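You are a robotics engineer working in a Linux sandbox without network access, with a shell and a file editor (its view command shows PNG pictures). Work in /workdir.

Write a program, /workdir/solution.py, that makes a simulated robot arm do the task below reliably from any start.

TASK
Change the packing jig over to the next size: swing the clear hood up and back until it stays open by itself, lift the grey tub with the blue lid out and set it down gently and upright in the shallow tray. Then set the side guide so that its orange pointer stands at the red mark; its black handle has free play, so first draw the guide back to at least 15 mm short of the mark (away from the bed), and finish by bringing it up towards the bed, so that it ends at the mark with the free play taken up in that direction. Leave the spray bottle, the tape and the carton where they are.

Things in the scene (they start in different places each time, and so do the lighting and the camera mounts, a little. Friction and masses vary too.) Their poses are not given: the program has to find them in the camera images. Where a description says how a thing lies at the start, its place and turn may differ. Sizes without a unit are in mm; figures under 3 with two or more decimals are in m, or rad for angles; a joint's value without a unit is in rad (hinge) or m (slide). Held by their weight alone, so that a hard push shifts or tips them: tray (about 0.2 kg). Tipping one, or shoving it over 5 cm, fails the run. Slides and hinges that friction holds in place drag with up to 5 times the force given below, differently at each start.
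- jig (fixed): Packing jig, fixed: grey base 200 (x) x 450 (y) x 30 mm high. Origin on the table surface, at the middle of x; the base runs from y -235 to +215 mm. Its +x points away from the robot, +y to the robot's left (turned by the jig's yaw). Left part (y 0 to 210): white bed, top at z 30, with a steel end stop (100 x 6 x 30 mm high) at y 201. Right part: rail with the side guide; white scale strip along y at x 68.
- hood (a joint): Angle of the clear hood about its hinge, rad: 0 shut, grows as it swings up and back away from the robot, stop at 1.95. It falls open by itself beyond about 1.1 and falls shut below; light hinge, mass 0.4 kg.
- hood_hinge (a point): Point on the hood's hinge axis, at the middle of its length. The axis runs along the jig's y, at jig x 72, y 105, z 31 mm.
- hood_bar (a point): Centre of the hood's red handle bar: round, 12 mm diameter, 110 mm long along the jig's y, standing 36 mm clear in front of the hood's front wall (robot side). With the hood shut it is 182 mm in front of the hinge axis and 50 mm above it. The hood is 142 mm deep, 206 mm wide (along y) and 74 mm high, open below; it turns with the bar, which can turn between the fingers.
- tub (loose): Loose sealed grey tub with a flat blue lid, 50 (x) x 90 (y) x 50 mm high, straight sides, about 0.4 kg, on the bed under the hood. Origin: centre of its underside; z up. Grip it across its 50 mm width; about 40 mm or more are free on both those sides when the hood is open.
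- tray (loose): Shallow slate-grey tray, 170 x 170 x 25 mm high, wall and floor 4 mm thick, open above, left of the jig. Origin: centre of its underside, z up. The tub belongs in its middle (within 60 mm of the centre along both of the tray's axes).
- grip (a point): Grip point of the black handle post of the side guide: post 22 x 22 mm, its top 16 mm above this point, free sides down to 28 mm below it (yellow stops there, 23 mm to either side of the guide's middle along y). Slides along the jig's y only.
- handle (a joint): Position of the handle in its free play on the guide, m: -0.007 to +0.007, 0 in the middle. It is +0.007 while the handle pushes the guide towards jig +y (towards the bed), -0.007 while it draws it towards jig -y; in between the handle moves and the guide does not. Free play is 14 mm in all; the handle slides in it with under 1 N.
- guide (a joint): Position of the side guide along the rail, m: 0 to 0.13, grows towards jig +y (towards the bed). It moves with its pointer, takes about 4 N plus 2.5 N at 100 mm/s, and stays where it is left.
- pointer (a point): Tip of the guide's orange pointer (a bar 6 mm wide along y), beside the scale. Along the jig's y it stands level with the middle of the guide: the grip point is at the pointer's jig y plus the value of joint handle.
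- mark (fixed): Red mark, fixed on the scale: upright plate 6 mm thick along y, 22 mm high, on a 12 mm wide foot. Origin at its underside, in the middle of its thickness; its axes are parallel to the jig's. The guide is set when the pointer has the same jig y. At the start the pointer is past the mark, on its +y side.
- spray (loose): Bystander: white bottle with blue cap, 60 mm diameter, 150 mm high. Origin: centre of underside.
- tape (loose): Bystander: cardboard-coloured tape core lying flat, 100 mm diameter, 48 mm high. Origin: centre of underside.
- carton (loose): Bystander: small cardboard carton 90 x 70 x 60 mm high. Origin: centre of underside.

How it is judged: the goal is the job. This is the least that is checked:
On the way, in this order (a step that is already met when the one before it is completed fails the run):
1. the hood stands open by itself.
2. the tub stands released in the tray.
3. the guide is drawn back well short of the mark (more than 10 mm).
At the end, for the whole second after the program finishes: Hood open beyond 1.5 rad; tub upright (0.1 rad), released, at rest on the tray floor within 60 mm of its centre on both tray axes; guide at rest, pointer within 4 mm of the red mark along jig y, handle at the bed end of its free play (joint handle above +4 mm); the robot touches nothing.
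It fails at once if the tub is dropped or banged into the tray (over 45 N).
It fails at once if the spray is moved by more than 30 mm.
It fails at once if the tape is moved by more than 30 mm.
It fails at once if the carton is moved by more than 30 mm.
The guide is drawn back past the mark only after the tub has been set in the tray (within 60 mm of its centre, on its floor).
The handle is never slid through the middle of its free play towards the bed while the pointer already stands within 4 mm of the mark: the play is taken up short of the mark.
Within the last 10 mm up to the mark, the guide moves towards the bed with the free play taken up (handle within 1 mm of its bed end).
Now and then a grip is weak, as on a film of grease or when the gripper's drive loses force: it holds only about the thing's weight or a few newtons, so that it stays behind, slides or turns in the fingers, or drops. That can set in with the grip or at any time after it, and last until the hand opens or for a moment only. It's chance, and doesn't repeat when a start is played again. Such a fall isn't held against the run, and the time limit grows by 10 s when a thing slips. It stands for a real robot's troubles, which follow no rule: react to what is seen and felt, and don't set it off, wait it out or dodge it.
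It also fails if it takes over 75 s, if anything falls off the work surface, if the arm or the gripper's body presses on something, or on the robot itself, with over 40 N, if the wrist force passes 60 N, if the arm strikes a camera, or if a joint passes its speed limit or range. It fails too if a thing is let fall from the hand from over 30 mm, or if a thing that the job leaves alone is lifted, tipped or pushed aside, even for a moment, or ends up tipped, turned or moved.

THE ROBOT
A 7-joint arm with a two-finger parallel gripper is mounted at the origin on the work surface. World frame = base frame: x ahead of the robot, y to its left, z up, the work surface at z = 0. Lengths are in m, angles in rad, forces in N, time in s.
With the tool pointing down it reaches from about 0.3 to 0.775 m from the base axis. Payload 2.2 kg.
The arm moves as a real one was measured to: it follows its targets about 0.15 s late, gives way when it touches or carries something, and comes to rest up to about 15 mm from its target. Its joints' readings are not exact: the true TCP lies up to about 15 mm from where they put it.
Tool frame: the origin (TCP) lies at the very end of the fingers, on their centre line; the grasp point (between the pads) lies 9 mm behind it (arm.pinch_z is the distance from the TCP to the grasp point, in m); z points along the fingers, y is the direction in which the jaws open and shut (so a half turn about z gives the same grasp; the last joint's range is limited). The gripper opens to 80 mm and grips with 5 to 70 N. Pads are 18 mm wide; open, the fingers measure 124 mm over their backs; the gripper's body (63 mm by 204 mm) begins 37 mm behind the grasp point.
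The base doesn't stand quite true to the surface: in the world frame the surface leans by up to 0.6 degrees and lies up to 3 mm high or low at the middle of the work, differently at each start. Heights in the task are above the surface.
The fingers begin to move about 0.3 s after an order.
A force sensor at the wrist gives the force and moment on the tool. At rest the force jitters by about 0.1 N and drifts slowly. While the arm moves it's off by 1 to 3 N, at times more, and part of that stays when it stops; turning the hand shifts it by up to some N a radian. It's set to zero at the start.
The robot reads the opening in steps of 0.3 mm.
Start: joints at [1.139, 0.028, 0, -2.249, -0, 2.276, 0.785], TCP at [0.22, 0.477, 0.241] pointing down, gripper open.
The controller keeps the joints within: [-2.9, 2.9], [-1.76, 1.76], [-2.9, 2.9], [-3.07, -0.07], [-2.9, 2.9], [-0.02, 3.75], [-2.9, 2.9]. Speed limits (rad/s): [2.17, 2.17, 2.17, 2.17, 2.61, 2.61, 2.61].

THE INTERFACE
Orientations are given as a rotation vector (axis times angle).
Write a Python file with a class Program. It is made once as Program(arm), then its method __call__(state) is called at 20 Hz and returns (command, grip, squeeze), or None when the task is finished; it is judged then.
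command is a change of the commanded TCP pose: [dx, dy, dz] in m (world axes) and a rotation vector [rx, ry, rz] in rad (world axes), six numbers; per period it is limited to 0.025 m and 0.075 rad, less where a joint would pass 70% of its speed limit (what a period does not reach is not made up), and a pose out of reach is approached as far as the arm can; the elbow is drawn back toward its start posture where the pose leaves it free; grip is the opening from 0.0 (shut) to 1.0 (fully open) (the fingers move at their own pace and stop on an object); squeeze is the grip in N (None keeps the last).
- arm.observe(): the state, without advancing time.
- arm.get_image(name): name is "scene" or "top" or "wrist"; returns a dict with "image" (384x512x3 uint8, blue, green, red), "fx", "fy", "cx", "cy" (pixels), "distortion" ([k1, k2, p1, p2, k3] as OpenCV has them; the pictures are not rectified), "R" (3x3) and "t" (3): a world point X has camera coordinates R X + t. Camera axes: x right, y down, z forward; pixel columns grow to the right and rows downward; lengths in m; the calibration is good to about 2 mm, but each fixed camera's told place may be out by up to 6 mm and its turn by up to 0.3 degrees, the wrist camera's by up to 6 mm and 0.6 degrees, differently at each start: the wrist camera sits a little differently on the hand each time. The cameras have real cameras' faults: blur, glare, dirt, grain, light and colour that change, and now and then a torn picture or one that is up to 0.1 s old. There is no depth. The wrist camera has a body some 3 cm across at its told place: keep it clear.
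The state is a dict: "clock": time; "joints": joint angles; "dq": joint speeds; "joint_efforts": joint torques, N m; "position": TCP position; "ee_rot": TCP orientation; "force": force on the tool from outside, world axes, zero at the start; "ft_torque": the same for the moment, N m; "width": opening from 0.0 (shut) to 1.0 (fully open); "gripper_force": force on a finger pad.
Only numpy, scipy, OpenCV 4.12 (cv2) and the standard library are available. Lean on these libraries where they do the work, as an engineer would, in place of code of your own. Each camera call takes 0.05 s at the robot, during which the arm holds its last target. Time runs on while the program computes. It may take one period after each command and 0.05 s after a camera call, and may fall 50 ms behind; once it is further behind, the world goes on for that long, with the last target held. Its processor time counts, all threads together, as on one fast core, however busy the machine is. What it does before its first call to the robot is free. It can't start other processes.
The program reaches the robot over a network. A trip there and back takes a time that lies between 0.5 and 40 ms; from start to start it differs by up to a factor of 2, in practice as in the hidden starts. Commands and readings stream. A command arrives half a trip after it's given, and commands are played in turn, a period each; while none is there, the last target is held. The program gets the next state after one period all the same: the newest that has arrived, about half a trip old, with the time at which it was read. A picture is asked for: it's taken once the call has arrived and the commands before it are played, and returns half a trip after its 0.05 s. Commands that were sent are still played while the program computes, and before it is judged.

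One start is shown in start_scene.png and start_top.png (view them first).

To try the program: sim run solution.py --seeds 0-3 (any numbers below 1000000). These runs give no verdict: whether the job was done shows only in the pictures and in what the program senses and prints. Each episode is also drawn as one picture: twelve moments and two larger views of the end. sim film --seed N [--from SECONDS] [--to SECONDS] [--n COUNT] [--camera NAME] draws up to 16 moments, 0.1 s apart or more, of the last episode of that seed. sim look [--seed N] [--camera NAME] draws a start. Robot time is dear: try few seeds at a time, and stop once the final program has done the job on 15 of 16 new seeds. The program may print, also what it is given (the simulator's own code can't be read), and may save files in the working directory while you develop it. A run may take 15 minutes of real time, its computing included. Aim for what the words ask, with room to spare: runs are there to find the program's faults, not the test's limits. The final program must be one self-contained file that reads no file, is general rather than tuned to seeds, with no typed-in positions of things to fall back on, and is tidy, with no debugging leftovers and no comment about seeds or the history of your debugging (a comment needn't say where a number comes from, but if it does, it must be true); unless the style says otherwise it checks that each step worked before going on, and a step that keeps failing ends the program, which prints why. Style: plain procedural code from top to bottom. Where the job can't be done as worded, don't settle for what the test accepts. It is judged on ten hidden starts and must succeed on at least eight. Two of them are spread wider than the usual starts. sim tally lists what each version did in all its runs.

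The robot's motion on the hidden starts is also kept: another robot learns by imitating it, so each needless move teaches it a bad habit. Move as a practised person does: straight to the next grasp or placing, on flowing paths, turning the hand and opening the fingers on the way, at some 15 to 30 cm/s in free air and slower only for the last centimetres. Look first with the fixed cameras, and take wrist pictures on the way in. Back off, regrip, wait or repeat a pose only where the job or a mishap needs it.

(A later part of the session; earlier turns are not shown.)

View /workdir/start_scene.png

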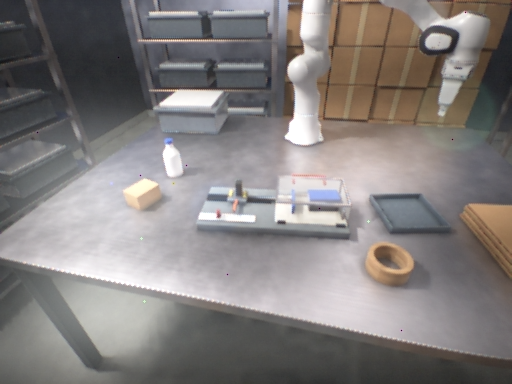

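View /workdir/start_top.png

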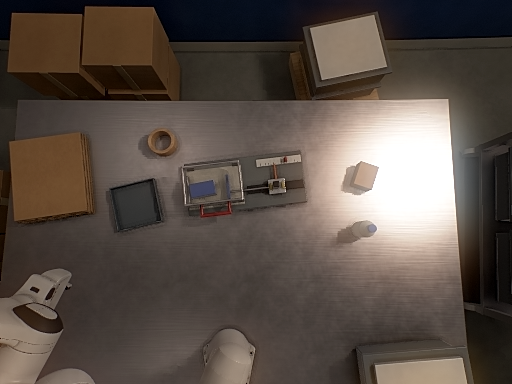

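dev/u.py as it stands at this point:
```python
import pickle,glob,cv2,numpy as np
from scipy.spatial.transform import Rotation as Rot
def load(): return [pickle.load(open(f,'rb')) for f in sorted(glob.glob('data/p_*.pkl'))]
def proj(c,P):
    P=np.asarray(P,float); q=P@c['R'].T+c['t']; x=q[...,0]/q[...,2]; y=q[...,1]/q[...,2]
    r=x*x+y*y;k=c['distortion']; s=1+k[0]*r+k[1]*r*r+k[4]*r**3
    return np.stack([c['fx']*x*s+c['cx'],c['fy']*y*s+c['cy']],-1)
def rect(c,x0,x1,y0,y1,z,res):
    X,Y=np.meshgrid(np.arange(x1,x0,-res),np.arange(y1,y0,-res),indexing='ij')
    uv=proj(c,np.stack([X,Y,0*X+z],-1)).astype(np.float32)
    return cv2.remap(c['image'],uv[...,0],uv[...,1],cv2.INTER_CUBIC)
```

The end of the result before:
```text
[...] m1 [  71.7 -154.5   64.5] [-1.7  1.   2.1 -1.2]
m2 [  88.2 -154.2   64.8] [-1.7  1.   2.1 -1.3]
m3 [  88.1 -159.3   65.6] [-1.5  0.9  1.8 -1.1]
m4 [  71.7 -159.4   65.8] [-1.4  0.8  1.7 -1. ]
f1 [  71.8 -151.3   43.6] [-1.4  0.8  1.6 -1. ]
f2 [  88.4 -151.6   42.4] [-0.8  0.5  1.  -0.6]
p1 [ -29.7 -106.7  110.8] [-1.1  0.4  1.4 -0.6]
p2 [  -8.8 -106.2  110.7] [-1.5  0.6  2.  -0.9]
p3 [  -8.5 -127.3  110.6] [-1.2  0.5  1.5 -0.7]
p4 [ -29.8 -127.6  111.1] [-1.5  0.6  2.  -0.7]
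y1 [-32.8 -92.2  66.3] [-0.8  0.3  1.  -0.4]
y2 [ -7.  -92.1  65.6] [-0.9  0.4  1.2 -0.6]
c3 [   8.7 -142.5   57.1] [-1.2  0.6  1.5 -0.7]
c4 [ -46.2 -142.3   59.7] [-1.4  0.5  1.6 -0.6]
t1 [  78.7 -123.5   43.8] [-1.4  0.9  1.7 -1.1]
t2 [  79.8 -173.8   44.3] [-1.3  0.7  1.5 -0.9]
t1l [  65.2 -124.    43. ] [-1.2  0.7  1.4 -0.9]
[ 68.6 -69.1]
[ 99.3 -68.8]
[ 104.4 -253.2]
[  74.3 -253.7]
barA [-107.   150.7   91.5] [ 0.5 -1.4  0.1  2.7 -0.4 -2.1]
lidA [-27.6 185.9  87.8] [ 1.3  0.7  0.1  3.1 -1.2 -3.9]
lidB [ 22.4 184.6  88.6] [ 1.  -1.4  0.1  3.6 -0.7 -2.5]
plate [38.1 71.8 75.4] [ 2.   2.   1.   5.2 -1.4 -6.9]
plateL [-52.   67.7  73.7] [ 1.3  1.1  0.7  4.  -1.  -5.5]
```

```bash
cd /workdir; mkdir -p looks; for s in $(seq 100 139); do for c in wrist top; do f=$(sim look --seed $s --camera $c | awk '{print $2}'); mv $f looks/${c}_$s.png; done; done; ls looks | wc -l
python3 - <<'E'
import cv2,numpy as np
ims=[cv2.imread('/workdir/looks/top_%d.png'%s)[100:290,60:440] for s in range(100,140)]
cv2.imwrite('/workdir/pics/m.png',np.vstack([np.hstack(ims[i:i+5]) for i in range(0,40,5)]))
E
cat > dev/fir.py <<'E'
from u import *
from scipy.optimize import nnls
for f in sorted(glob.glob('data/e_*.pkl')):
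    S=pickle.load(open(f,'rb')); P=np.array([l[1] for l in S['log']]); M=np.array([l[0]['position'] for l in S['log']])
    dP=np.diff(P,axis=0); dM=np.diff(M,axis=0); K=9
    A=np.stack([dP[K-k:len(dP)-k].ravel() for k in range(K)],1); h,r=nnls(A,dM[K:].ravel()); print(h.round(2),h.sum(),(h*np.arange(K)).sum()/h.sum())
E
python3 dev/fir.py
```

View /workdir/pics/m.png

```text
80
[0.04 0.   0.06 0.1  0.81 0.   0.   0.   0.  ] 1.0191933017800685 3.6057606048383133
[0.04 0.01 0.03 0.   0.93 0.   0.   0.   0.  ] 1.0193447184869047 3.7418368890673177
```

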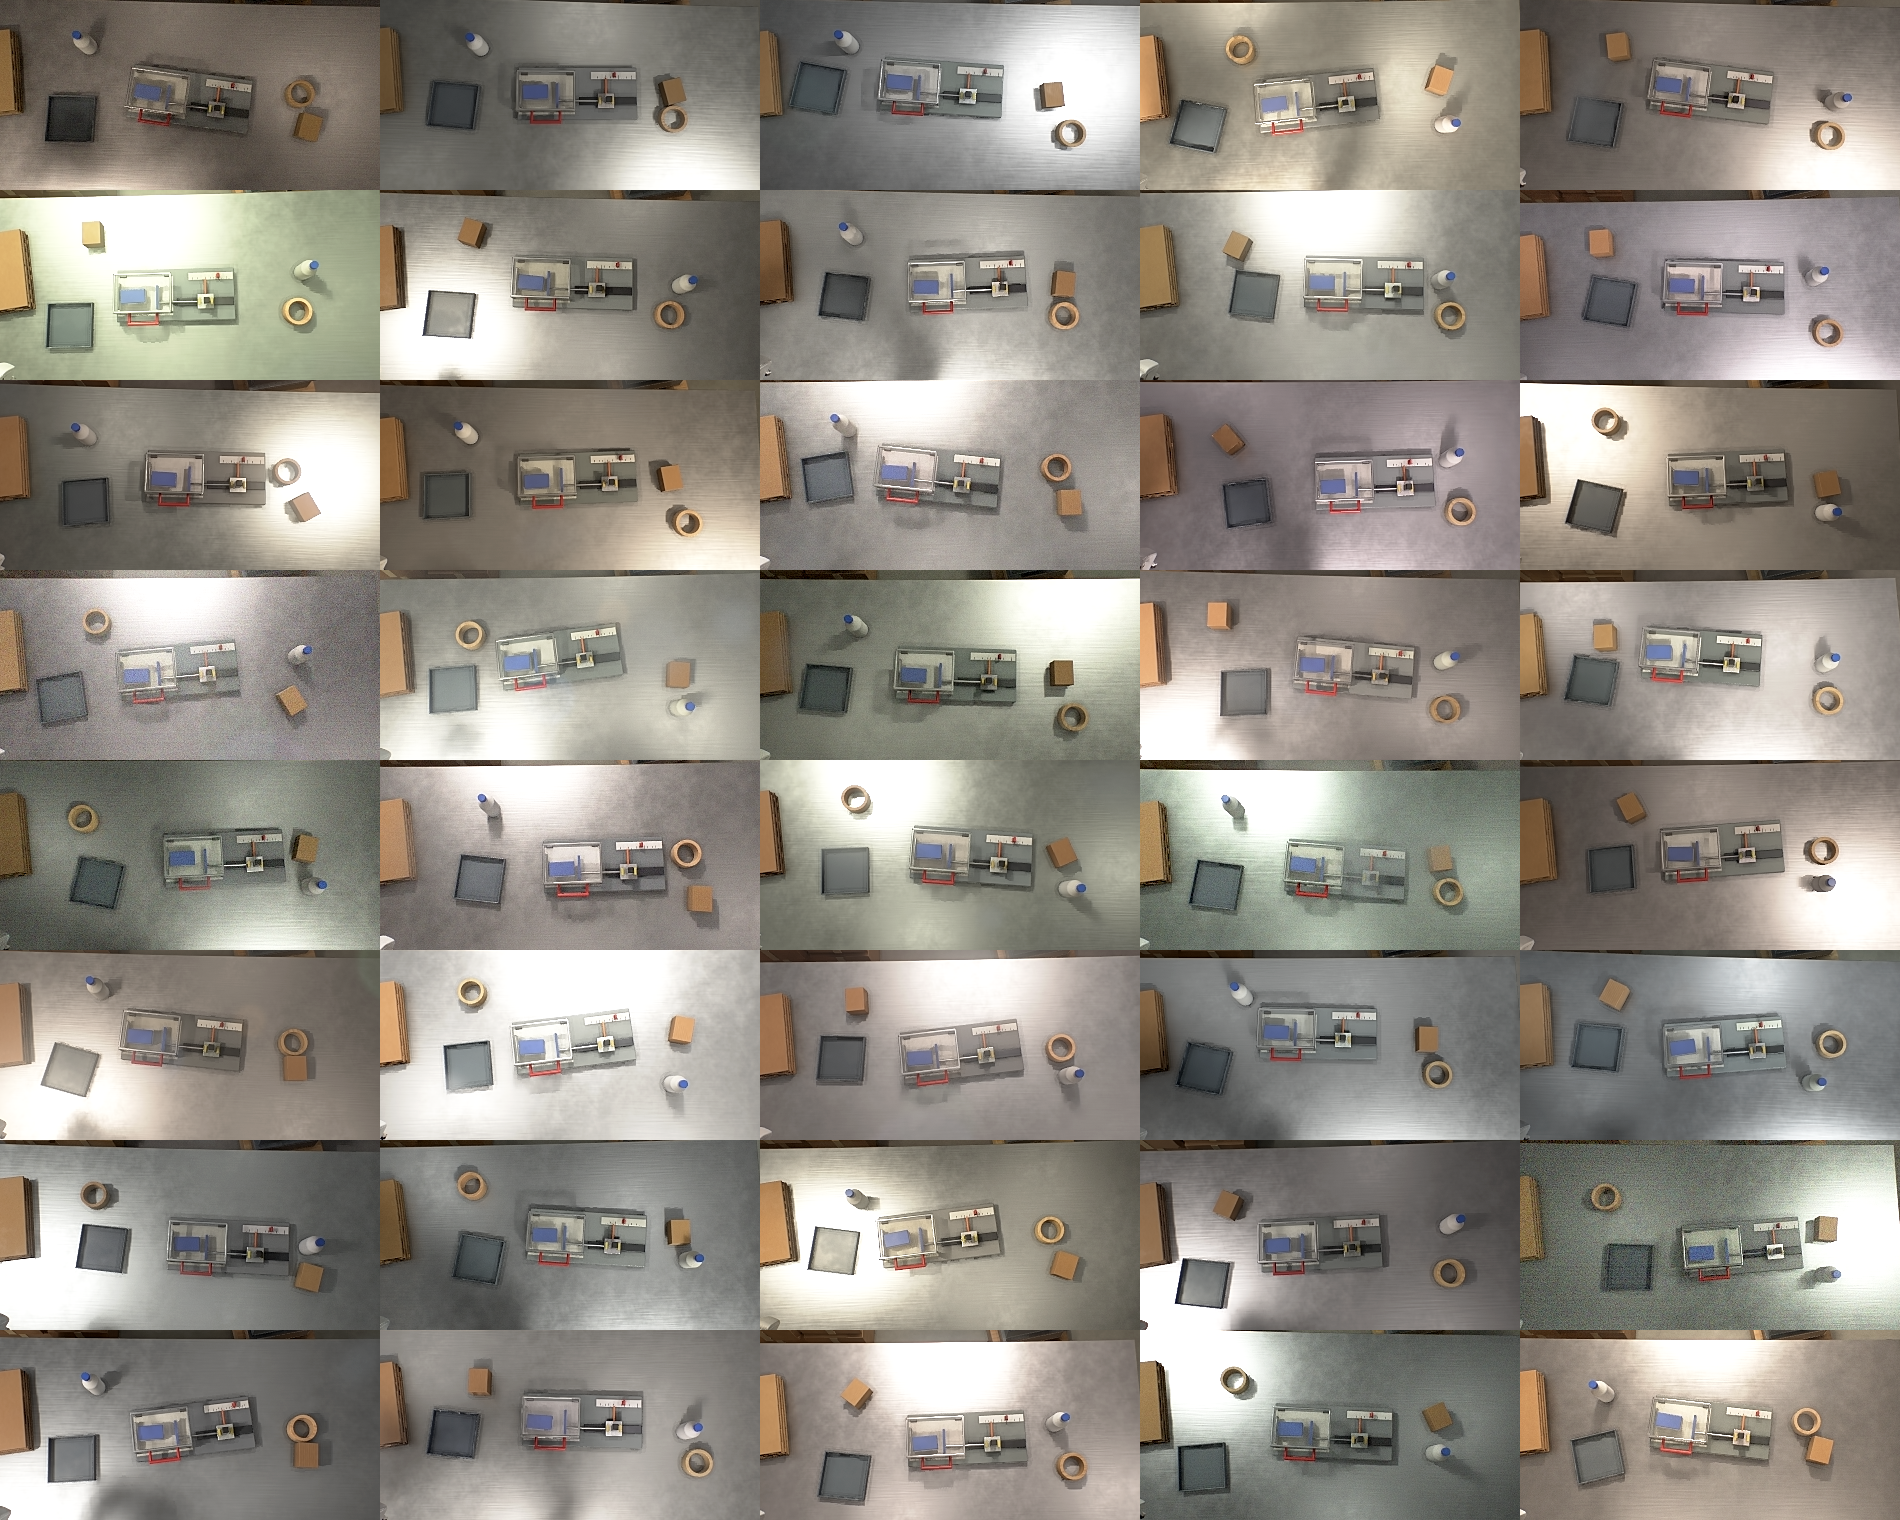

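```bash
cd /workdir; cat > dev/part1.py <<'E'
"""Change the packing jig over: open the hood, move the tub to the tray, set the side guide.

A frame is [x, y, z, yaw] in the world.  The fixed cameras give the rough layout; the wrist camera
then places each thing relative to the hand, which takes out the error of the joint readings.
Lengths are in m, angles in rad, forces in N.
"""
from itertools import product
from types import SimpleNamespace

import cv2
import numpy as np
from scipy.interpolate import BPoly
from scipy.optimize import least_squares
from scipy.spatial.transform import Rotation

cv2.setNumThreads(1)

# Dimensions in the jig's frame.
HINGE = np.array([0.072, 0.105, 0.031])
BAR = np.array([-0.110, 0.105, 0.081])      # with the hood shut
BED_Z = 0.030
TUB_HEIGHT = 0.050
RAIL_X = -0.030
POST_GRIP_Z = 0.084
SCALE_X = 0.068
PLAY = 0.007                                # half the handle's free play

# Each open fingertip: a point on it in the tool frame, and its outline in the wrist picture as
# line segments in pixels from that point.
FINGERTIPS = [
    ((0.0055, -0.047, 0.0), [(-57, 35, -27, 1), (-22, -1, 20, 1), (25, 4, 26, 11), (30, 24, 30, 40),
                             (28, 44, 19, 57), (17, 64, 11, 77), (-38, 33, -12, 1)]),
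    ((0.0055, 0.047, 0.0), [(-20, 1, 11, 0), (13, -1, 25, -2), (29, 0, 49, 32), (-22, 4, -22, 14),
                            (-24, 24, -24, 44), (-23, 47, -18, 56), (-17, 64, -11, 78), (12, 0, 30, 32)]),
]


class JobFailed(Exception):
    """A step cannot be completed; the text says why."""


# ---------------------------------------------------------------- geometry

def turn(axis, angle):
    return Rotation.from_euler(axis, angle)


def place(frame, points):
    """World coordinates of points given in a frame."""
    c, s = np.cos(frame[3]), np.sin(frame[3])
    return np.asarray(points, float) @ np.array([[c, s, 0], [-s, c, 0], [0, 0, 1]]) + frame[:3]


def local(frame, point):
    """Coordinates in a frame of a world point."""
    return turn("z", -frame[3]).apply(point - frame[:3])


def shifted(frame, offset):
    return np.append(place(frame, offset), frame[3])


def box(xs, ys, zs):
    return np.array(list(product(xs, ys, zs)))


def rod(start, end, radius):
    """Corner points of a level round bar."""
    side = np.cross(np.subtract(end, start), [0, 0, 1])
    angle = np.linspace(0, 2 * np.pi, 16, endpoint=False)[:, None]
    ring = radius * (np.cos(angle) * side / np.linalg.norm(side) + np.sin(angle) * [0, 0, 1])
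    return np.vstack([ring + start, ring + end])


# ---------------------------------------------------------------- picture tools

def project(pic, points):
    """Pixels at which world points appear."""
    cam = np.asarray(points) @ pic["R"].T + pic["t"]
    xy = cam[..., :2] / np.maximum(cam[..., 2:], 1e-3)
    r2 = np.minimum((xy * xy).sum(-1, keepdims=True), 1.5)
    k1, k2, _, _, k3 = pic["distortion"]
    return xy * (1 + r2 * (k1 + r2 * (k2 + r2 * k3))) * [pic["fx"], pic["fy"]] + [pic["cx"], pic["cy"]]


def sample(image, pixels):
    return cv2.remap(image, pixels.astype(np.float32), None, cv2.INTER_LINEAR, borderMode=cv2.BORDER_REPLICATE)


def add_colour_maps(pic, despeckle):
    """Add white-balanced maps of how red, warm, blue and dark each pixel is."""
    image = cv2.medianBlur(pic["image"], 3) if despeckle else pic["image"]
    pixels = image[100:330:6, ::6].reshape(-1, 3) + 1.0
    pixels = pixels[pixels.max(1) <= max(250, np.percentile(pixels.max(1), 10))]
    tint = np.median(pixels / pixels.mean(1, keepdims=True), axis=0)
    b, g, r = (channel.astype(np.float32) / np.float32(t) for channel, t in zip(cv2.split(image), tint))
    pic["red"] = (r - g - 1.3 * np.abs(g - b)) / (r + 30)
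    pic["warm"] = (r - b) / (r + 30)
    pic["blue"] = (b - np.maximum(r, g)) / (b + 30)
    pic["dark"] = -0.5 * np.log(g + 10)
    return pic


def plan_view(pic, colour, frame, xs, ys):
    """A colour map as it lies on the frame's level plane; rows are x, columns are y."""
    x, y = np.meshgrid(xs, ys, indexing="ij")
    return sample(pic[colour], project(pic, place(frame, np.dstack([x, y, 0 * x]))))


def match_shape(pic, colour, around, reach, yaws, rectangles, step):
    """Search a level plane for a coloured shape made of rectangles (x, y, half x, half y).

    Returns its frame and the correlation there.
    """
    n = int(0.08 / step)
    xs, ys = (np.arange(-int(r / step) - n, int(r / step) + n + 1) * step for r in reach)
    view = np.clip(plan_view(pic, colour, around, xs, ys), 0, 0.35)
    grid = np.mgrid[-n:n + 1, -n:n + 1] * step
    best = -np.inf
    for yaw in yaws:
        x, y = np.tensordot(turn("z", -yaw).as_matrix()[:2, :2], grid, 1)
        inside = np.max([np.minimum(hx - abs(x - cx), hy - abs(y - cy)) for cx, cy, hx, hy in rectangles], 0)
        shape = np.clip(0.5 + inside / step, 0, 1).astype(np.float32)
        _, score, _, (j, i) = cv2.minMaxLoc(cv2.matchTemplate(view, shape - shape.mean(), cv2.TM_CCORR))
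        if score > best:
            best, found = score, (i, j, yaw, shape)
    i, j, yaw, shape = found
    match = cv2.matchTemplate(view[i:i + 2 * n + 1, j:j + 2 * n + 1], shape, cv2.TM_CCOEFF_NORMED)
    return shifted(around, [xs[i + n], ys[j + n], 0]) + [0, 0, 0, yaw], float(match[0, 0])


def edge_strength(gradients, start, end):
    """For every pixel, the contrast across a line segment given relative to that pixel."""
    start, end = np.asarray(start, float), np.asarray(end, float)
    length = np.linalg.norm(end - start)
    nx, ny = np.array([start[1] - end[1], end[0] - start[0]]) / length
    points = np.rint(np.linspace(start, end, int(length) + 1)).astype(int)
    margin = np.abs(points).max()
    across = np.pad(float(nx) * gradients[0] + float(ny) * gradients[1], margin)
    rows, cols = gradients[0].shape
    total = sum(across[margin + v:margin + v + rows, margin + u:margin + u + cols] for u, v in points)
    return np.abs(total) / len(points)


def gradients_of(image):
    return [cv2.Sobel(image, cv2.CV_32F, dx, 1 - dx, scale=0.25) for dx in (1, 0)]


def outline_points(pic, solids):
    """Points a few pixels apart on the visible outlines of convex solids (colour, corners).

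    Returns their weights on the stacked corners, their outward normals and their colours.
    """
    pixels = [project(pic, corners).astype(np.float32) for _, corners in solids]
    hulls = [cv2.convexHull(p, returnPoints=False).ravel() for p in pixels]
    first = np.cumsum([0] + [len(p) for p in pixels])
    weights, normals, colours = [], [], []
    for k, (uv, hull) in enumerate(zip(pixels, hulls)):
        others = [pixels[m][hulls[m]] for m in range(len(solids)) if m != k]
        for a, b in zip(hull, np.roll(hull, -1)):
            side = uv[b] - uv[a]
            length = np.linalg.norm(side)
            count = min(int(length / 5 + 0.6), 12)
            for f in (np.arange(count) + 0.5) / max(count, 1):
                u, v = map(float, uv[a] + f * side)
                if 3 < u < 508 and 3 < v < 380 and all(cv2.pointPolygonTest(o, (u, v), True) < -2 for o in others):
                    row = np.zeros(first[-1])
                    row[[first[k] + a, first[k] + b]] = 1 - f, f
                    weights.append(row)
                    normals.append([side[1] / length, -side[0] / length])
                    colours.append(solids[k][0])
    return np.array(weights), np.array(normals), np.array(colours)


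def fit_outline(pic, model, guess, spread):
    """Adjust a model's parameters until the outlines of its solids lie on the picture's colour edges.

    `spread` says how far each may be from the guess.  Returns the parameters and the share of the
    outline that lies on an edge.
    """
    params, guess, spread = np.array(guess, float), np.array(guess, float), np.array(spread, float)
    for search in (16, 8, 4):
        weights, normals, colours = outline_points(pic, model(params))
        if len(weights) < 20:
            return params, 0.0

        def across(p):
            pixels = project(pic, weights @ np.vstack([corners for _, corners in model(p)]))
            return pixels, (pixels * normals).sum(1)

        pixels, level = across(params)
        steps = np.arange(-search - 1, search + 1.1, 0.5)
        rays = pixels[:, None] + steps[:, None] * normals[:, None]
        profile = np.zeros(rays.shape[:2], np.float32)
        for colour in set(colours):
            profile[colours == colour] = sample(pic[colour], rays[colours == colour])
        fall = np.maximum(profile[:, :-4] - profile[:, 4:], 0)
        steps = steps[2:-2]
        peak = (fall * (1 - 0.5 * (steps / search) ** 2)).argmax(1)
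        near_peak = fall ** 2 * (abs(steps - steps[peak, None]) <= 2) + 1e-12
        edge = level + (near_peak * steps).sum(1) / near_peak.sum(1)
        seen = fall[np.arange(len(peak)), peak] > 0.04

        def residuals(p):
            return np.append((across(p)[1] - edge)[seen], 0.5 * (p - guess) / spread)

        params = least_squares(residuals, params, x_scale=spread, loss="cauchy", f_scale=search / 6,
                               ftol=1e-3, max_nfev=8).x
    return params, float(np.mean(seen & (abs(across(params)[1] - edge) < 1.5)))


# ---------------------------------------------------------------- finding things

def find_camera_mount(pic, position, rotation):
    """Error of the wrist camera's told pose (rotation vector, shift), from where the open fingertips
    appear.  None if they are not seen where they can be."""
    anchors = position + rotation.apply([anchor for anchor, _ in FINGERTIPS])
    seen = []
    for pixel, (_, segments) in zip(np.rint(project(pic, anchors)).astype(int), FINGERTIPS):
        left, top = max(pixel[0] - 100, 0), pixel[1] - 45
        gradients = gradients_of(pic["dark"][top:, left:pixel[0] + 100])
        score = sum(np.sqrt(np.hypot(s[2] - s[0], s[3] - s[1]) * edge_strength(gradients, s[:2], s[2:]))
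                    for s in segments)
        _, _, _, (u, v) = cv2.minMaxLoc(score[10:80, pixel[0] - 35 - left:pixel[0] + 35 - left])
        seen.append([pixel[0] - 35 + u, top + 10 + v])
    spread = np.repeat([0.005, 0.004], 3)

    def residuals(mount):
        return np.append(project(remounted(pic, mount), anchors) - seen, mount / spread)

    result = least_squares(residuals, np.zeros(6), x_scale=spread)
    return result.x if result.cost < 8 else None


def remounted(pic, mount):
    twist = Rotation.from_rotvec(mount[:3]).as_matrix()
    return dict(pic, R=twist @ pic["R"], t=twist @ pic["t"] + mount[3:])


def match_bar(pic, around, reach, yaws, step):
    shape = [(0, 0, 0.006, 0.055), (0.02, -0.05, 0.02, 0.005), (0.02, 0.05, 0.02, 0.005)]
    return match_shape(pic, "red", around, reach, yaws, shape, step)


def match_lid(pic, around, reach, yaws, step):
    return match_shape(pic, "blue", around, reach, yaws, [(0, 0, 0.025, 0.045)], step)


def find_jig(pic):
    """The jig's frame in a fixed camera's picture, from the shut hood's red handle."""
    workspace = np.array([0.5, 0.05, BAR[2], 0])
    bar, _ = match_bar(pic, workspace, (0.25, 0.45), (-0.5, -0.25, 0, 0.25, 0.5), 0.006)
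    bar, match = match_bar(pic, bar, (0.015, 0.015), np.linspace(-0.24, 0.24, 17), 0.003)
    return shifted(bar, -BAR) if match > 0.5 else None


def match_tray(pic, around, reach, yaws, step):
    """Search a level plane for the tray's square outline.  Returns its frame and its contrast."""
    half = 0.083 / step
    xs, ys = (np.arange(-r - 0.12, r + 0.12, step) for r in reach)
    gradients = gradients_of(plan_view(pic, "dark", around, xs, ys))
    cardboard = cv2.blur(plan_view(pic, "warm", around, xs, ys), (int(half), int(half))) > 0.2
    best = -np.inf
    for yaw in yaws:
        corners = turn("z", -yaw).apply([[-half, -half, 0], [half, -half, 0], [half, half, 0], [-half, half, 0]])
        sides = [cv2.dilate(edge_strength(gradients, corners[k - 1, :2], corners[k, :2]), np.ones((2, 2)))
                 for k in range(4)]
        _, score, _, (j, i) = cv2.minMaxLoc(np.prod(np.minimum(sides, 0.3), 0) ** 0.25 * ~cardboard)
        if score > best:
            best, found = score, shifted(around, [xs[i] - step / 2, ys[j] - step / 2, 0]) + [0, 0, 0, yaw]
    return found, best


def find_tray(pic, jig):
    """The tray's frame in a fixed camera's picture; it is searched for to the left of the jig."""
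    beside = shifted(jig, [-0.05, 0.57, 0.015])
    tray, _ = match_tray(pic, beside, (0.2, 0.2), np.linspace(-np.pi / 4, np.pi / 4, 12, endpoint=False), 0.008)
    tray, contrast = match_tray(pic, tray, (0.02, 0.02), (-0.08, -0.04, 0, 0.04, 0.08), 0.004)
    return shifted(tray, [0, 0, -0.015]) if contrast > 0.05 and local(jig, tray[:3])[1] > 0.28 else None


def find_pointer_and_mark(pic, jig):
    """Rough jig y of the pointer and of the mark, or None."""
    ys = np.arange(-0.25, -0.04, 0.001)
    found = []
    for colour, z, xs in (("warm", 0.046, np.arange(0.012, 0.042, 0.002)), ("red", 0.042, np.arange(0.05, 0.09, 0.002))):
        profile = np.maximum(plan_view(pic, colour, shifted(jig, [0, 0, z]), xs, ys), 0).mean(0, keepdims=True)
        profile = (cv2.blur(profile, (7, 1)) - cv2.blur(profile, (41, 1))).ravel()
        if profile.max() < 0.015:
            return None
        found.append(ys[profile.argmax()])
    return found


def measure_jig(pic, jig):
    """The jig's frame from a wrist picture of the shut hood's handle, or None."""
    solids = [rod((0, -0.055, 0), (0, 0.055, 0), 0.006)] + [rod((0, y, 0), (0.04, y, 0), 0.005) for y in (-0.05, 0.05)]
    bar, _ = match_bar(pic, shifted(jig, BAR), (0.04, 0.04), (-0.05, 0, 0.05), 0.002)
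    bar, quality = fit_outline(pic, lambda frame: [("red", place(frame, s)) for s in solids], bar,
                               (0.01, 0.01, 0.015, 0.05))
    return shifted(bar, -BAR) if quality > 0.55 else None


def measure_lid(pic, lid, height_spread):
    """The frame of the lid's top from a wrist picture, or None."""
    solid = box((-0.025, 0.025), (-0.045, 0.045), (-0.002, 0))
    lid, _ = match_lid(pic, lid, (0.03, 0.03), np.linspace(-0.24, 0.24, 7), 0.002)
    lid, quality = fit_outline(pic, lambda frame: [("blue", place(frame, solid))], lid,
                               (0.01, 0.01, height_spread, 0.1))
    return lid if quality > 0.5 else None


def guide_solids(p):
    """Pointer, stop, post and mark for p = jig frame slid to the mark, pointer's y, handle's play."""
    pointer_y, post_y = p[4], p[4] + p[5]
    return [(colour, place(p[:4], corners) ) for colour, corners in (
        ("warm", box((-0.002, 0.054), (pointer_y - 0.003, pointer_y + 0.003), (0.044, 0.048))),
        ("warm", box((RAIL_X - 0.013, RAIL_X + 0.013), (pointer_y + 0.020, pointer_y + 0.026), (0.048, 0.056))),
        ("dark", box((RAIL_X - 0.011, RAIL_X + 0.011), (post_y - 0.011, post_y + 0.011), (0.049, 0.100))),
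        ("warm", box((SCALE_X - 0.008, SCALE_X + 0.008), (-0.003, 0.003), (0.031, 0.053))),
        ("warm", box((SCALE_X - 0.008, SCALE_X + 0.008), (-0.006, 0.006), (0.031, 0.035))))]
E
cat > dev/t1.py <<'E'
from u import *
from part1 import *
import time
np.set_printoptions(precision=1,suppress=True,linewidth=200)
ds=load(); d0=ds[0]
tops=[d['top'] for d in ds]+[dict(ds[8]['top'],image=cv2.imread(f)) for f in sorted(glob.glob('looks/top*'))]
ims=[]
for p in tops:
    t0=time.process_time(); add_colour_maps(p,False); j=find_jig(p); t1=time.process_time(); tr=find_tray(p,j); t2=time.process_time(); pm=find_pointer_and_mark(p,j)
    lid,m=match_lid(p,shifted(j,[0,.105,.08]),(.07,.1),[0],.004)
    print(j*1e3,None if tr is None else tr*1e3,match_tray(p,shifted(tr,[0,0,.015]),(.02,.02),[0],.004)[1].__round__(2) if tr is not None else 0,pm and np.array(pm)*1e3,local(j,lid[:3])*1e3,round(m,2),'%.3f %.3f'%(t1-t0,t2-t1))
    im=p['image'].copy()
    if tr is not None: cv2.polylines(im,[np.rint(project(p,place(tr,[[-.085,-.085,.02],[.085,-.085,.02],[.085,.085,.02],[-.085,.085,.02]]))).astype(np.int32)],True,(0,255,0))
    cv2.polylines(im,[np.rint(project(p,place(j,[[-.1,-.235,.03],[.1,-.235,.03],[.1,.215,.03],[-.1,.215,.03]]))).astype(np.int32)],True,(0,255,0))
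    ims.append(im[130:270,70:370])
ims+=[ims[0]*0]*2
cv2.imwrite('pics/m.png',np.vstack([np.hstack(ims[i:i+6]) for i in range(0,54,6)]))
print('scene')
for d in ds:
    p=add_colour_maps(d['scene'],False); j0=find_jig(d['top']); j=find_jig(p); tr=find_tray(p,j0); pm=find_pointer_and_mark(p,j0)
    print(None if j is None else (j-j0)*1e3, None if tr is None else (tr-find_tray(d['top'],j0))*1e3, pm and np.array(pm)*1e3)
ws=[d['wrist'] for d in ds]+[dict(d0['wrist'],image=cv2.imread(f)) for f in sorted(glob.glob('looks/wrist*'))]
M=[];ims=[]
for p in ws:
    t0=time.process_time();add_colour_maps(p,True); st=d0['st']; R=Rot.from_rotvec(st['ee_rot']); m=find_camera_mount(p,st['position'],R)
    im=(255*(p['image']/255.)**.6).astype(np.uint8)
    if m is not None:
        M.append(np.r_[m[:3],R.inv().apply(p['R'].T@m[3:])]); print(M[-1]*1e3,'%.1f'%(np.linalg.norm(m[3:])*1e3),time.process_time()-t0)
        for a,segs in FINGERTIPS:
            q=project(remounted(p,m),st['position']+R.apply(a))
            for s in segs: cv2.line(im,tuple(np.rint(q+s[:2]).astype(int)),tuple(np.rint(q+s[2:]).astype(int)),(0,255,0))
    else: print(None)
    ims.append(np.hstack([im[260:,:130],im[260:,310:440]]))
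print(np.mean(M,0)*1e3,np.std(M,0)*1e3)
ims+=[ims[0]*0]*4
cv2.imwrite('pics/m2.png',np.vstack([np.hstack(ims[i:i+7]) for i in range(0,56,7)]))
E
python3 dev/t1.py
```

View /workdir/pics/m.png

View /workdir/pics/m2.png

```text
[ 540.  -122.2    0.  -130. ] [482.6 320.6   0.    0.9] 0.17 [-104. -148.] [ -8. 149.  80.] 0.92 0.028 0.029
[ 569.6  -94.4    0.  -120. ] [490.8 356.7   0.  101.8] 0.3 [-117. -153.] [-16. 149.  80.] 0.95 0.023 0.029
[592.1 -81.7   0.   30. ] [565.9 389.8   0.  110. ] 0.2 [-119. -167.] [ -4. 145.  80.] 0.95 0.023 0.028
[ 567.1 -175.5    0.   -90. ] [522.4 247.    0.  171.8] 0.19 [-114. -170.] [ -0. 145.  80.] 0.97 0.023 0.028
[618.4  10.3   0.  100. ] [515.1 403.2   0.  -30.9] 0.18 [-119. -163.] [-12. 145.  80.] 0.97 0.020 0.026
[612.1 -13.5   0.  -90. ] [535.  392.7   0.  171.8] 0.25 [-123. -146.] [ -4. 149.  80.] 0.96 0.026 0.027
[ 531.5 -193.4    0.   -60. ] [485.1 234.1   0.  -20. ] 0.25 [-115. -165.] [-20. 149.  80.] 0.96 0.026 0.028
[ 567.8 -133.3    0.   -30. ] [ 528.7  323.9    0.  -120.9] 0.24 [-133. -156.] [ -4. 145.  80.] 0.96 0.028 0.028
[556.1 -12.2   0.   60. ] [528.4 382.8   0.   60. ] 0.24 [-120. -164.] [-20. 145.  80.] 0.98 0.025 0.027
[ 547.1 -192.2    0.    60. ] [508.3 254.3   0.  100. ] 0.27 [-133. -147.] [-20. 145.  80.] 0.97 0.027 0.026
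[ 543.5  -53.3    0.  -100. ] [439.  395.6   0.   -9.1] 0.13 [-108. -149.] [ -4. 145.  80.] 0.9 0.025 0.027
[ 516.1 -208.5    0.   -90. ] [453.8 274.4   0.  131.8] 0.23 [-113. -173.] [-12. 149.  80.] 0.95 0.028 0.027
[ 557.6  -73.4    0.  -120. ] [472.1 359.6   0.   10.9] 0.27 [-120. -165.] [ -4. 145.  80.] 0.94 0.025 0.027
[ 577.1 -102.7    0.    30. ] [525.4 359.9   0.  -60.9] 0.22 [-116. -152.] [ -0. 145.  80.] 0.94 0.028 0.027
[597.5 -43.4   0.  -60. ] [ 588.1  429.1    0.  -150.9] 0.17 [-108. -170.] [ -0. 145.  80.] 0.93 0.025 0.027
[544.3 -29.3   0.  100. ] [ 446.5  411.3    0.  -161.8] 0.2 [-118. -175.] [ -4. 149.  80.] 0.95 0.030 0.028
[591.1 -76.5   0.  -90. ] [ 460.5  345.     0.  -130. ] 0.14 [-109. -162.] [ -4. 145.  80.] 0.92 0.026 0.028
[535.1 -18.2   0.   60. ] [412.3 359.1   0.   20. ] 0.21 [-128. -176.] [ -8. 141.  80.] 0.91 0.027 0.028
[579.8 -88.3   0.  -30. ] [449.3 363.9   0.  -30. ] 0.3 [-101. -175.] [-12. 145.  80.] 0.93 0.026 0.028
[ 580.1 -141.2    0.    60. ] [520.3 316.3   0.  -70.9] 0.24 [-134. -179.] [-16. 145.  80.] 0.97 0.028 0.029
[ 586.1 -198.7    0.    30. ] [ 529.7  201.5    0.  -100.9] 0.19 [-126. -190.] [ -8. 145.  80.] 0.97 0.026 0.028
[ 571.1 -126.7    0.    30. ] [ 498.7  296.1    0.  -140.9] 0.16 [-114. -181.] [ -8. 145.  80.] 0.95 0.029 0.029
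[ 565. -133.    0.    0.] [457.2 311.3   0.  130.9] 0.15 [-130. -156.] [-16. 145.  80.] 0.97 0.027 0.028
[ 562.1 -105.2    0.    60. ] [480.9 378.8   0.   60. ] 0.18 [-126. -177.] [-16. 145.  80.] 0.97 0.024 0.029
[567.1 -28.5   0.  -90. ] [554.5 380.    0.  171.8] 0.2 [-108. -171.] [-12. 149.  80.] 0.92 0.022 0.028
[ 544.1 -243.7    0.    30. ] [458.1 229.7   0.  160.9] 0.21 [-123. -146.] [-16. 149.  80.] 0.97 0.023 0.028
[ 562.1 -141.2    0.    60. ] [ 442.7  354.1    0.  -201.8] 0.22 [-118. -161.] [  0. 145.  80.] 0.91 0.022 0.028
[552.8 -32.1   0.  120. ] [441.  393.6   0.  200. ] 0.16 [-116. -179.] [-16. 145.  80.] 0.96 0.023 0.028
[600.1 -33.3   0.  130. ] [471.9 361.4   0.   90. ] 0.17 [-107. -166.] [-12. 145.  80.] 0.92 0.023 0.028
[ 534.8 -100.3    0.   -30. ] [473.4 385.8   0.  -70. ] 0.2 [-129. -170.] [-16. 145.  80.] 0.97 0.024 0.028
[ 564.5 -166.4    0.   -60. ] [458.1 244.3   0.   30.9] 0.17 [-113. -184.] [ -8. 145.  80.] 0.93 0.022 0.028
[606.1 -43.5   0.  -90. ] [ 502.6  367.5    0.  -130. ] 0.15 [-121. -178.] [-12. 149.  80.] 0.97 0.028 0.029
[ 559.1 -204.2    0.    60. ] [ 454.3  268.     0.  -201.8] 0.21 [-122. -165.] [  0. 149.  80.] 0.96 0.027 0.028
[ 529.1 -201.7    0.    30. ] [ 472.3  248.5    0.  -100.9] 0.24 [-107. -159.] [-12. 145.  80.] 0.93 0.028 0.026
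[ 567.5 -154.4    0.   -60. ] [510.7 307.1   0.   70.9] 0.14 [-120. -171.] [ -0. 149.  80.] 0.93 0.027 0.029
[ 519.5 -133.4    0.   -60. ] [ 447.5  335.8    0.  -100. ] 0.23 [-107. -156.] [ -4. 145.  80.] 0.93 0.028 0.029
[ 589.  -119.7    0.    90. ] [511.8 291.    0.  130. ] 0.17 [-100. -152.] [-12. 145.  80.] 0.93 0.027 0.029
[594.1 -43.5   0.  -90. ] [ 471.7  372.4    0.  -220.9] 0.2 [-129. -156.] [-16. 145.  80.] 0.96 0.026 0.029
[580.7 -87.9   0.  130. ] [485.7 299.1   0.  130. ] 0.23 [-129. -180.] [ -8. 145.  80.] 0.97 0.027 0.020
[ 547.  -115.7    0.   130. ] [497.1 325.8   0.   -0.9] 0.22 [-102. -165.] [-16. 141.  80.] 0.95 0.021 0.018
[622.1 -27.7   0.   30. ] [ 474.   392.5    0.  -191.8] 0.18 [-105. -164.] [-12. 141.  80.] 0.94 0.020 0.019
[ 565.  -128.7    0.    90. ] [556.7 349.4   0.  -80.9] 0.18 [-132. -158.] [  0. 145.  80.] 0.97 0.022 0.020
[ 531.8 -220.3    0.   -30. ] [ 514.   252.5    0.  -110. ] 0.26 [-116. -171.] [ -4. 145.  80.] 0.93 0.020 0.018
[ 561.5 -139.4    0.   -60. ] [ 474.4  263.8    0.  -150.9] 0.17 [-104. -145.] [ -8. 145.  80.] 0.95 0.021 0.018
[565.8 -34.6   0.  130. ] [ 502.2  356.5    0.  -131.8] 0.29 [-125. -157.] [ -0. 145.  80.] 0.87 0.020 0.019
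[538.1 -39.2   0.   60. ] [378.3 392.1   0.  -70.9] 0.3 [-130. -179.] [ -8. 145.  80.] 0.97 0.023 0.019
[ 528.8 -197.1    0.   120. ] [443.6 219.4   0.  -10.9] 0.19 [-130. -157.] [-16. 145.  80.] 0.97 0.020 0.021
[556.4 -84.9   0.  160. ] [433.5 361.9   0.   69.1] 0.28 [-134. -181.] [  0. 145.  80.] 0.97 0.023 0.021
[ 582.8 -121.3    0.   -30. ] [529.  352.6   0.  -70. ] 0.25 [-134. -163.] [-16. 149.  80.] 0.96 0.026 0.029
[ 523.1 -138.2    0.    60. ] [ 352.   304.6    0.  -110.9] 0.22 [-107. -166.] [-20. 145.  80.] 0.94 0.027 0.029
[543.8 -85.3   0.  -30. ] [399.6 393.5   0.  100.9] 0.26 [-115. -157.] [ -4. 145.  80.] 0.92 0.026 0.028
[564.1 -79.5   0.  -90. ] [441.1 337.3   0.  262.7] 0.19 [-132. -181.] [ -0. 149.  80.] 0.96 0.027 0.027
scene
[-32.7  -5.    0.  -60. ] [-24.   4.   0.  40.] [-107. -150.]
[-11.5   3.    0.   30. ] [-8.1 -9.4  0.   0. ] [-115. -151.]
[-0.   6.4  0.  30. ] [ -0.4  12.    0.  -40. ] [-113. -160.]
None [-17.3  -2.6   0.   40. ] [-126. -173.]
[  0.6 -10.5   0.  -40. ] [ 8.8 -8.2  0.   0. ] [-125. -171.]
[-11.6   9.1   0.   30. ] [-20.1  11.9   0.    0. ] [-118. -146.]
[-8.7  0.2  0.  30. ] [-12.2  -3.3   0.   40. ] [-121. -167.]
None [-18.9   9.2   0.  -40. ] [-137. -163.]
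[3. 0. 0. 0.] [  0.   0.   0. -40.] [-123. -164.]
[-12.3   1.1   0.   60. ] [12.   0.7  0.  40. ] [-133. -148.]
[ 6.  -2.1  0.  40. ] [ 4.1 -4.9  0.   0. ] [-117. -152.]
None [16.7  6.5  0.   0. ] [-109. -176.]
[-0.6 -0.6 -3.  -1.2  2.1 -4.2] 4.9 0.03132479599999982
[-0.6  1.4  3.7 -2.8  0.9 -1.7] 3.4 0.024399061000000444
[-0.1 -0.   0.3  2.5  0.3 -4.7] 5.3 0.023313114999999662
[ 0.6 -0.7 -2.9  3.   0.3  1.8] 3.5 0.023338873999999343
[-0.4 -1.4 -1.5 -0.6 -3.8 -3.3] 5.0 0.02426703200000002
[-0.1 -0.4  0.3  1.9 -1.7 -3.5] 4.3 0.027027703999999986
[0.9 1.6 5.8 5.8 1.5 0.4] 6.0 0.02829574899999976
[-0.4  0.3  0.4  1.5  1.9 -5.8] 6.3 0.030906550000000088
[-0.3  1.1  5.3  0.1 -2.1 -3.4] 4.0 0.02851515700000018
[-0.2  1.   2.1  1.7  2.5 -3.9] 4.9 0.02914170899999924
[-0.5  1.   2.  -2.9  1.5 -0.9] 3.3 0.0267533439999994
[-0.3 -1.2 -1.5 -1.6 -3.3 -0.5] 3.7 0.028110019999999736
[-0.6  1.   3.6 -1.9 -0.6 -3.4] 4.0 0.031037150999999596
[-0.5 -0.5 -1.4 -0.7  0.3 -4.1] 4.1 0.02939489999999978
[ 0.8 -0.1  0.5  3.9 -0.9  2.5] 4.8 0.029009096000000234
[-0.3  1.7  3.8 -0.7  2.7 -2.1] 3.5 0.029317391999999387
[-0.6  0.1  1.9 -1.  -1.8 -3.8] 4.3 0.027592361000000842
[ 0.1 -0.3 -4.4  2.7  5.2 -2.7] 6.4 0.03025221099999964
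[-0.1  0.1  0.4  2.5  0.7 -4.3] 5.1 0.026309537999999577
[ 0.2 -1.  -4.6  1.4  1.7 -0.4] 2.3 0.028022121999999428
[-0.3  0.5  2.  -2.2 -0.7 -0.3] 2.3 0.02554654899999953
[ 0.2  2.2  4.   3.   5.2 -2.6] 6.5 0.02406583299999987
[-0.8 -0.   0.2 -1.6  0.1 -5.2] 5.4 0.026993640000000596
[-0.4 -0.8 -3.  -0.2  1.1 -3.1] 3.3 0.02558514700000014
[ 0.   0.2 -1.2  2.6  3.2 -3.1] 5.2 0.028210720999999772
[ 0.8  0.8  3.9  6.7  0.2 -1.6] 6.9 0.030458675999999407
[-0.  -0.8 -3.  -0.3  0.2  0.1] 0.4 0.02615675200000034
[ 0.9  0.1  0.6  4.  -0.1  3. ] 5.0 0.028074756999999728
[ 0.8  0.5  5.6  6.4 -3.  -1. ] 7.2 0.028929409999999933
[0.8 0.6 2.3 3.8 0.1 2.5] 4.5 0.02810124500000022
[ 0.4  1.   5.5  2.5 -2.1 -0.1] 3.3 0.026776951999999632
[-1.1  1.4  3.6 -3.5  1.2 -5.2] 6.4 0.02851585799999956
[ 0.3 -0.2  2.   2.4 -2.9 -0.9] 3.9 0.02662531300000026
[ 0.4  0.7  0.6  5.3  3.3 -3.6] 7.2 0.02878201399999991
[ 0.  -0.1 -1.3 -0.1  0.9  0.6] 1.1 0.026748070000000013
[-0.3 -0.7 -1.4  0.6 -0.7 -3.9] 4.0 0.02783527900000049
[-0.4 -0.3 -1.4 -2.   0.4 -1. ] 2.3 0.0267611849999998
[ 0.   1.   2.2  2.3  2.1 -2.9] 4.3 0.027120229999999523
[-0.2 -0.5  0.2  0.3 -2.3 -1.8] 2.9 0.025935426000000206
[-0.1 -0.7 -1.4  0.  -1.3 -0.6] 1.4 0.02768265000000003
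[ 0.6  1.2  2.3  5.9  3.4 -2.2] 7.2 0.027890192999999286
[-0.1  0.6  3.6 -0.2 -2.3 -0.8] 2.4 0.02822722600000027
[-0.3 -0.3 -4.5 -1.2  4.9 -1.4] 5.2 0.026318384000000528
[ 0.5 -0.4  0.4  3.7 -2.  -0.4] 4.2 0.02747135900000064
[-0.1  1.   2.1  2.4  2.3 -4. ] 5.2 0.027115859000000242
[ 0.4  1.3  5.5  5.4 -0.  -3.6] 6.5 0.027707123999999972
[ 0.7  0.5  5.5  5.  -3.8  0. ] 6.3 0.027549317000000073
[ 0.3 -0.8 -1.4 -0.  -2.5  3.1] 4.0 0.02817813000000058
[ 0.5 -1.   0.3  3.3 -4.5  0.2] 5.6 0.027091165999999944
[ 0.9  1.2  4.   7.   1.8 -1. ] 7.3 0.028550559000000142
[ 0.4 -1.1  1.9  3.9 -6.7 -2. ] 8.0 0.027124876000000242
[-0.6  0.6  3.5 -1.2 -1.9 -4.3] 4.9 0.029406434000000203
[ 0.   0.2  1.   1.5  0.  -1.8] [0.5 0.9 2.8 2.7 2.5 2.2]
```

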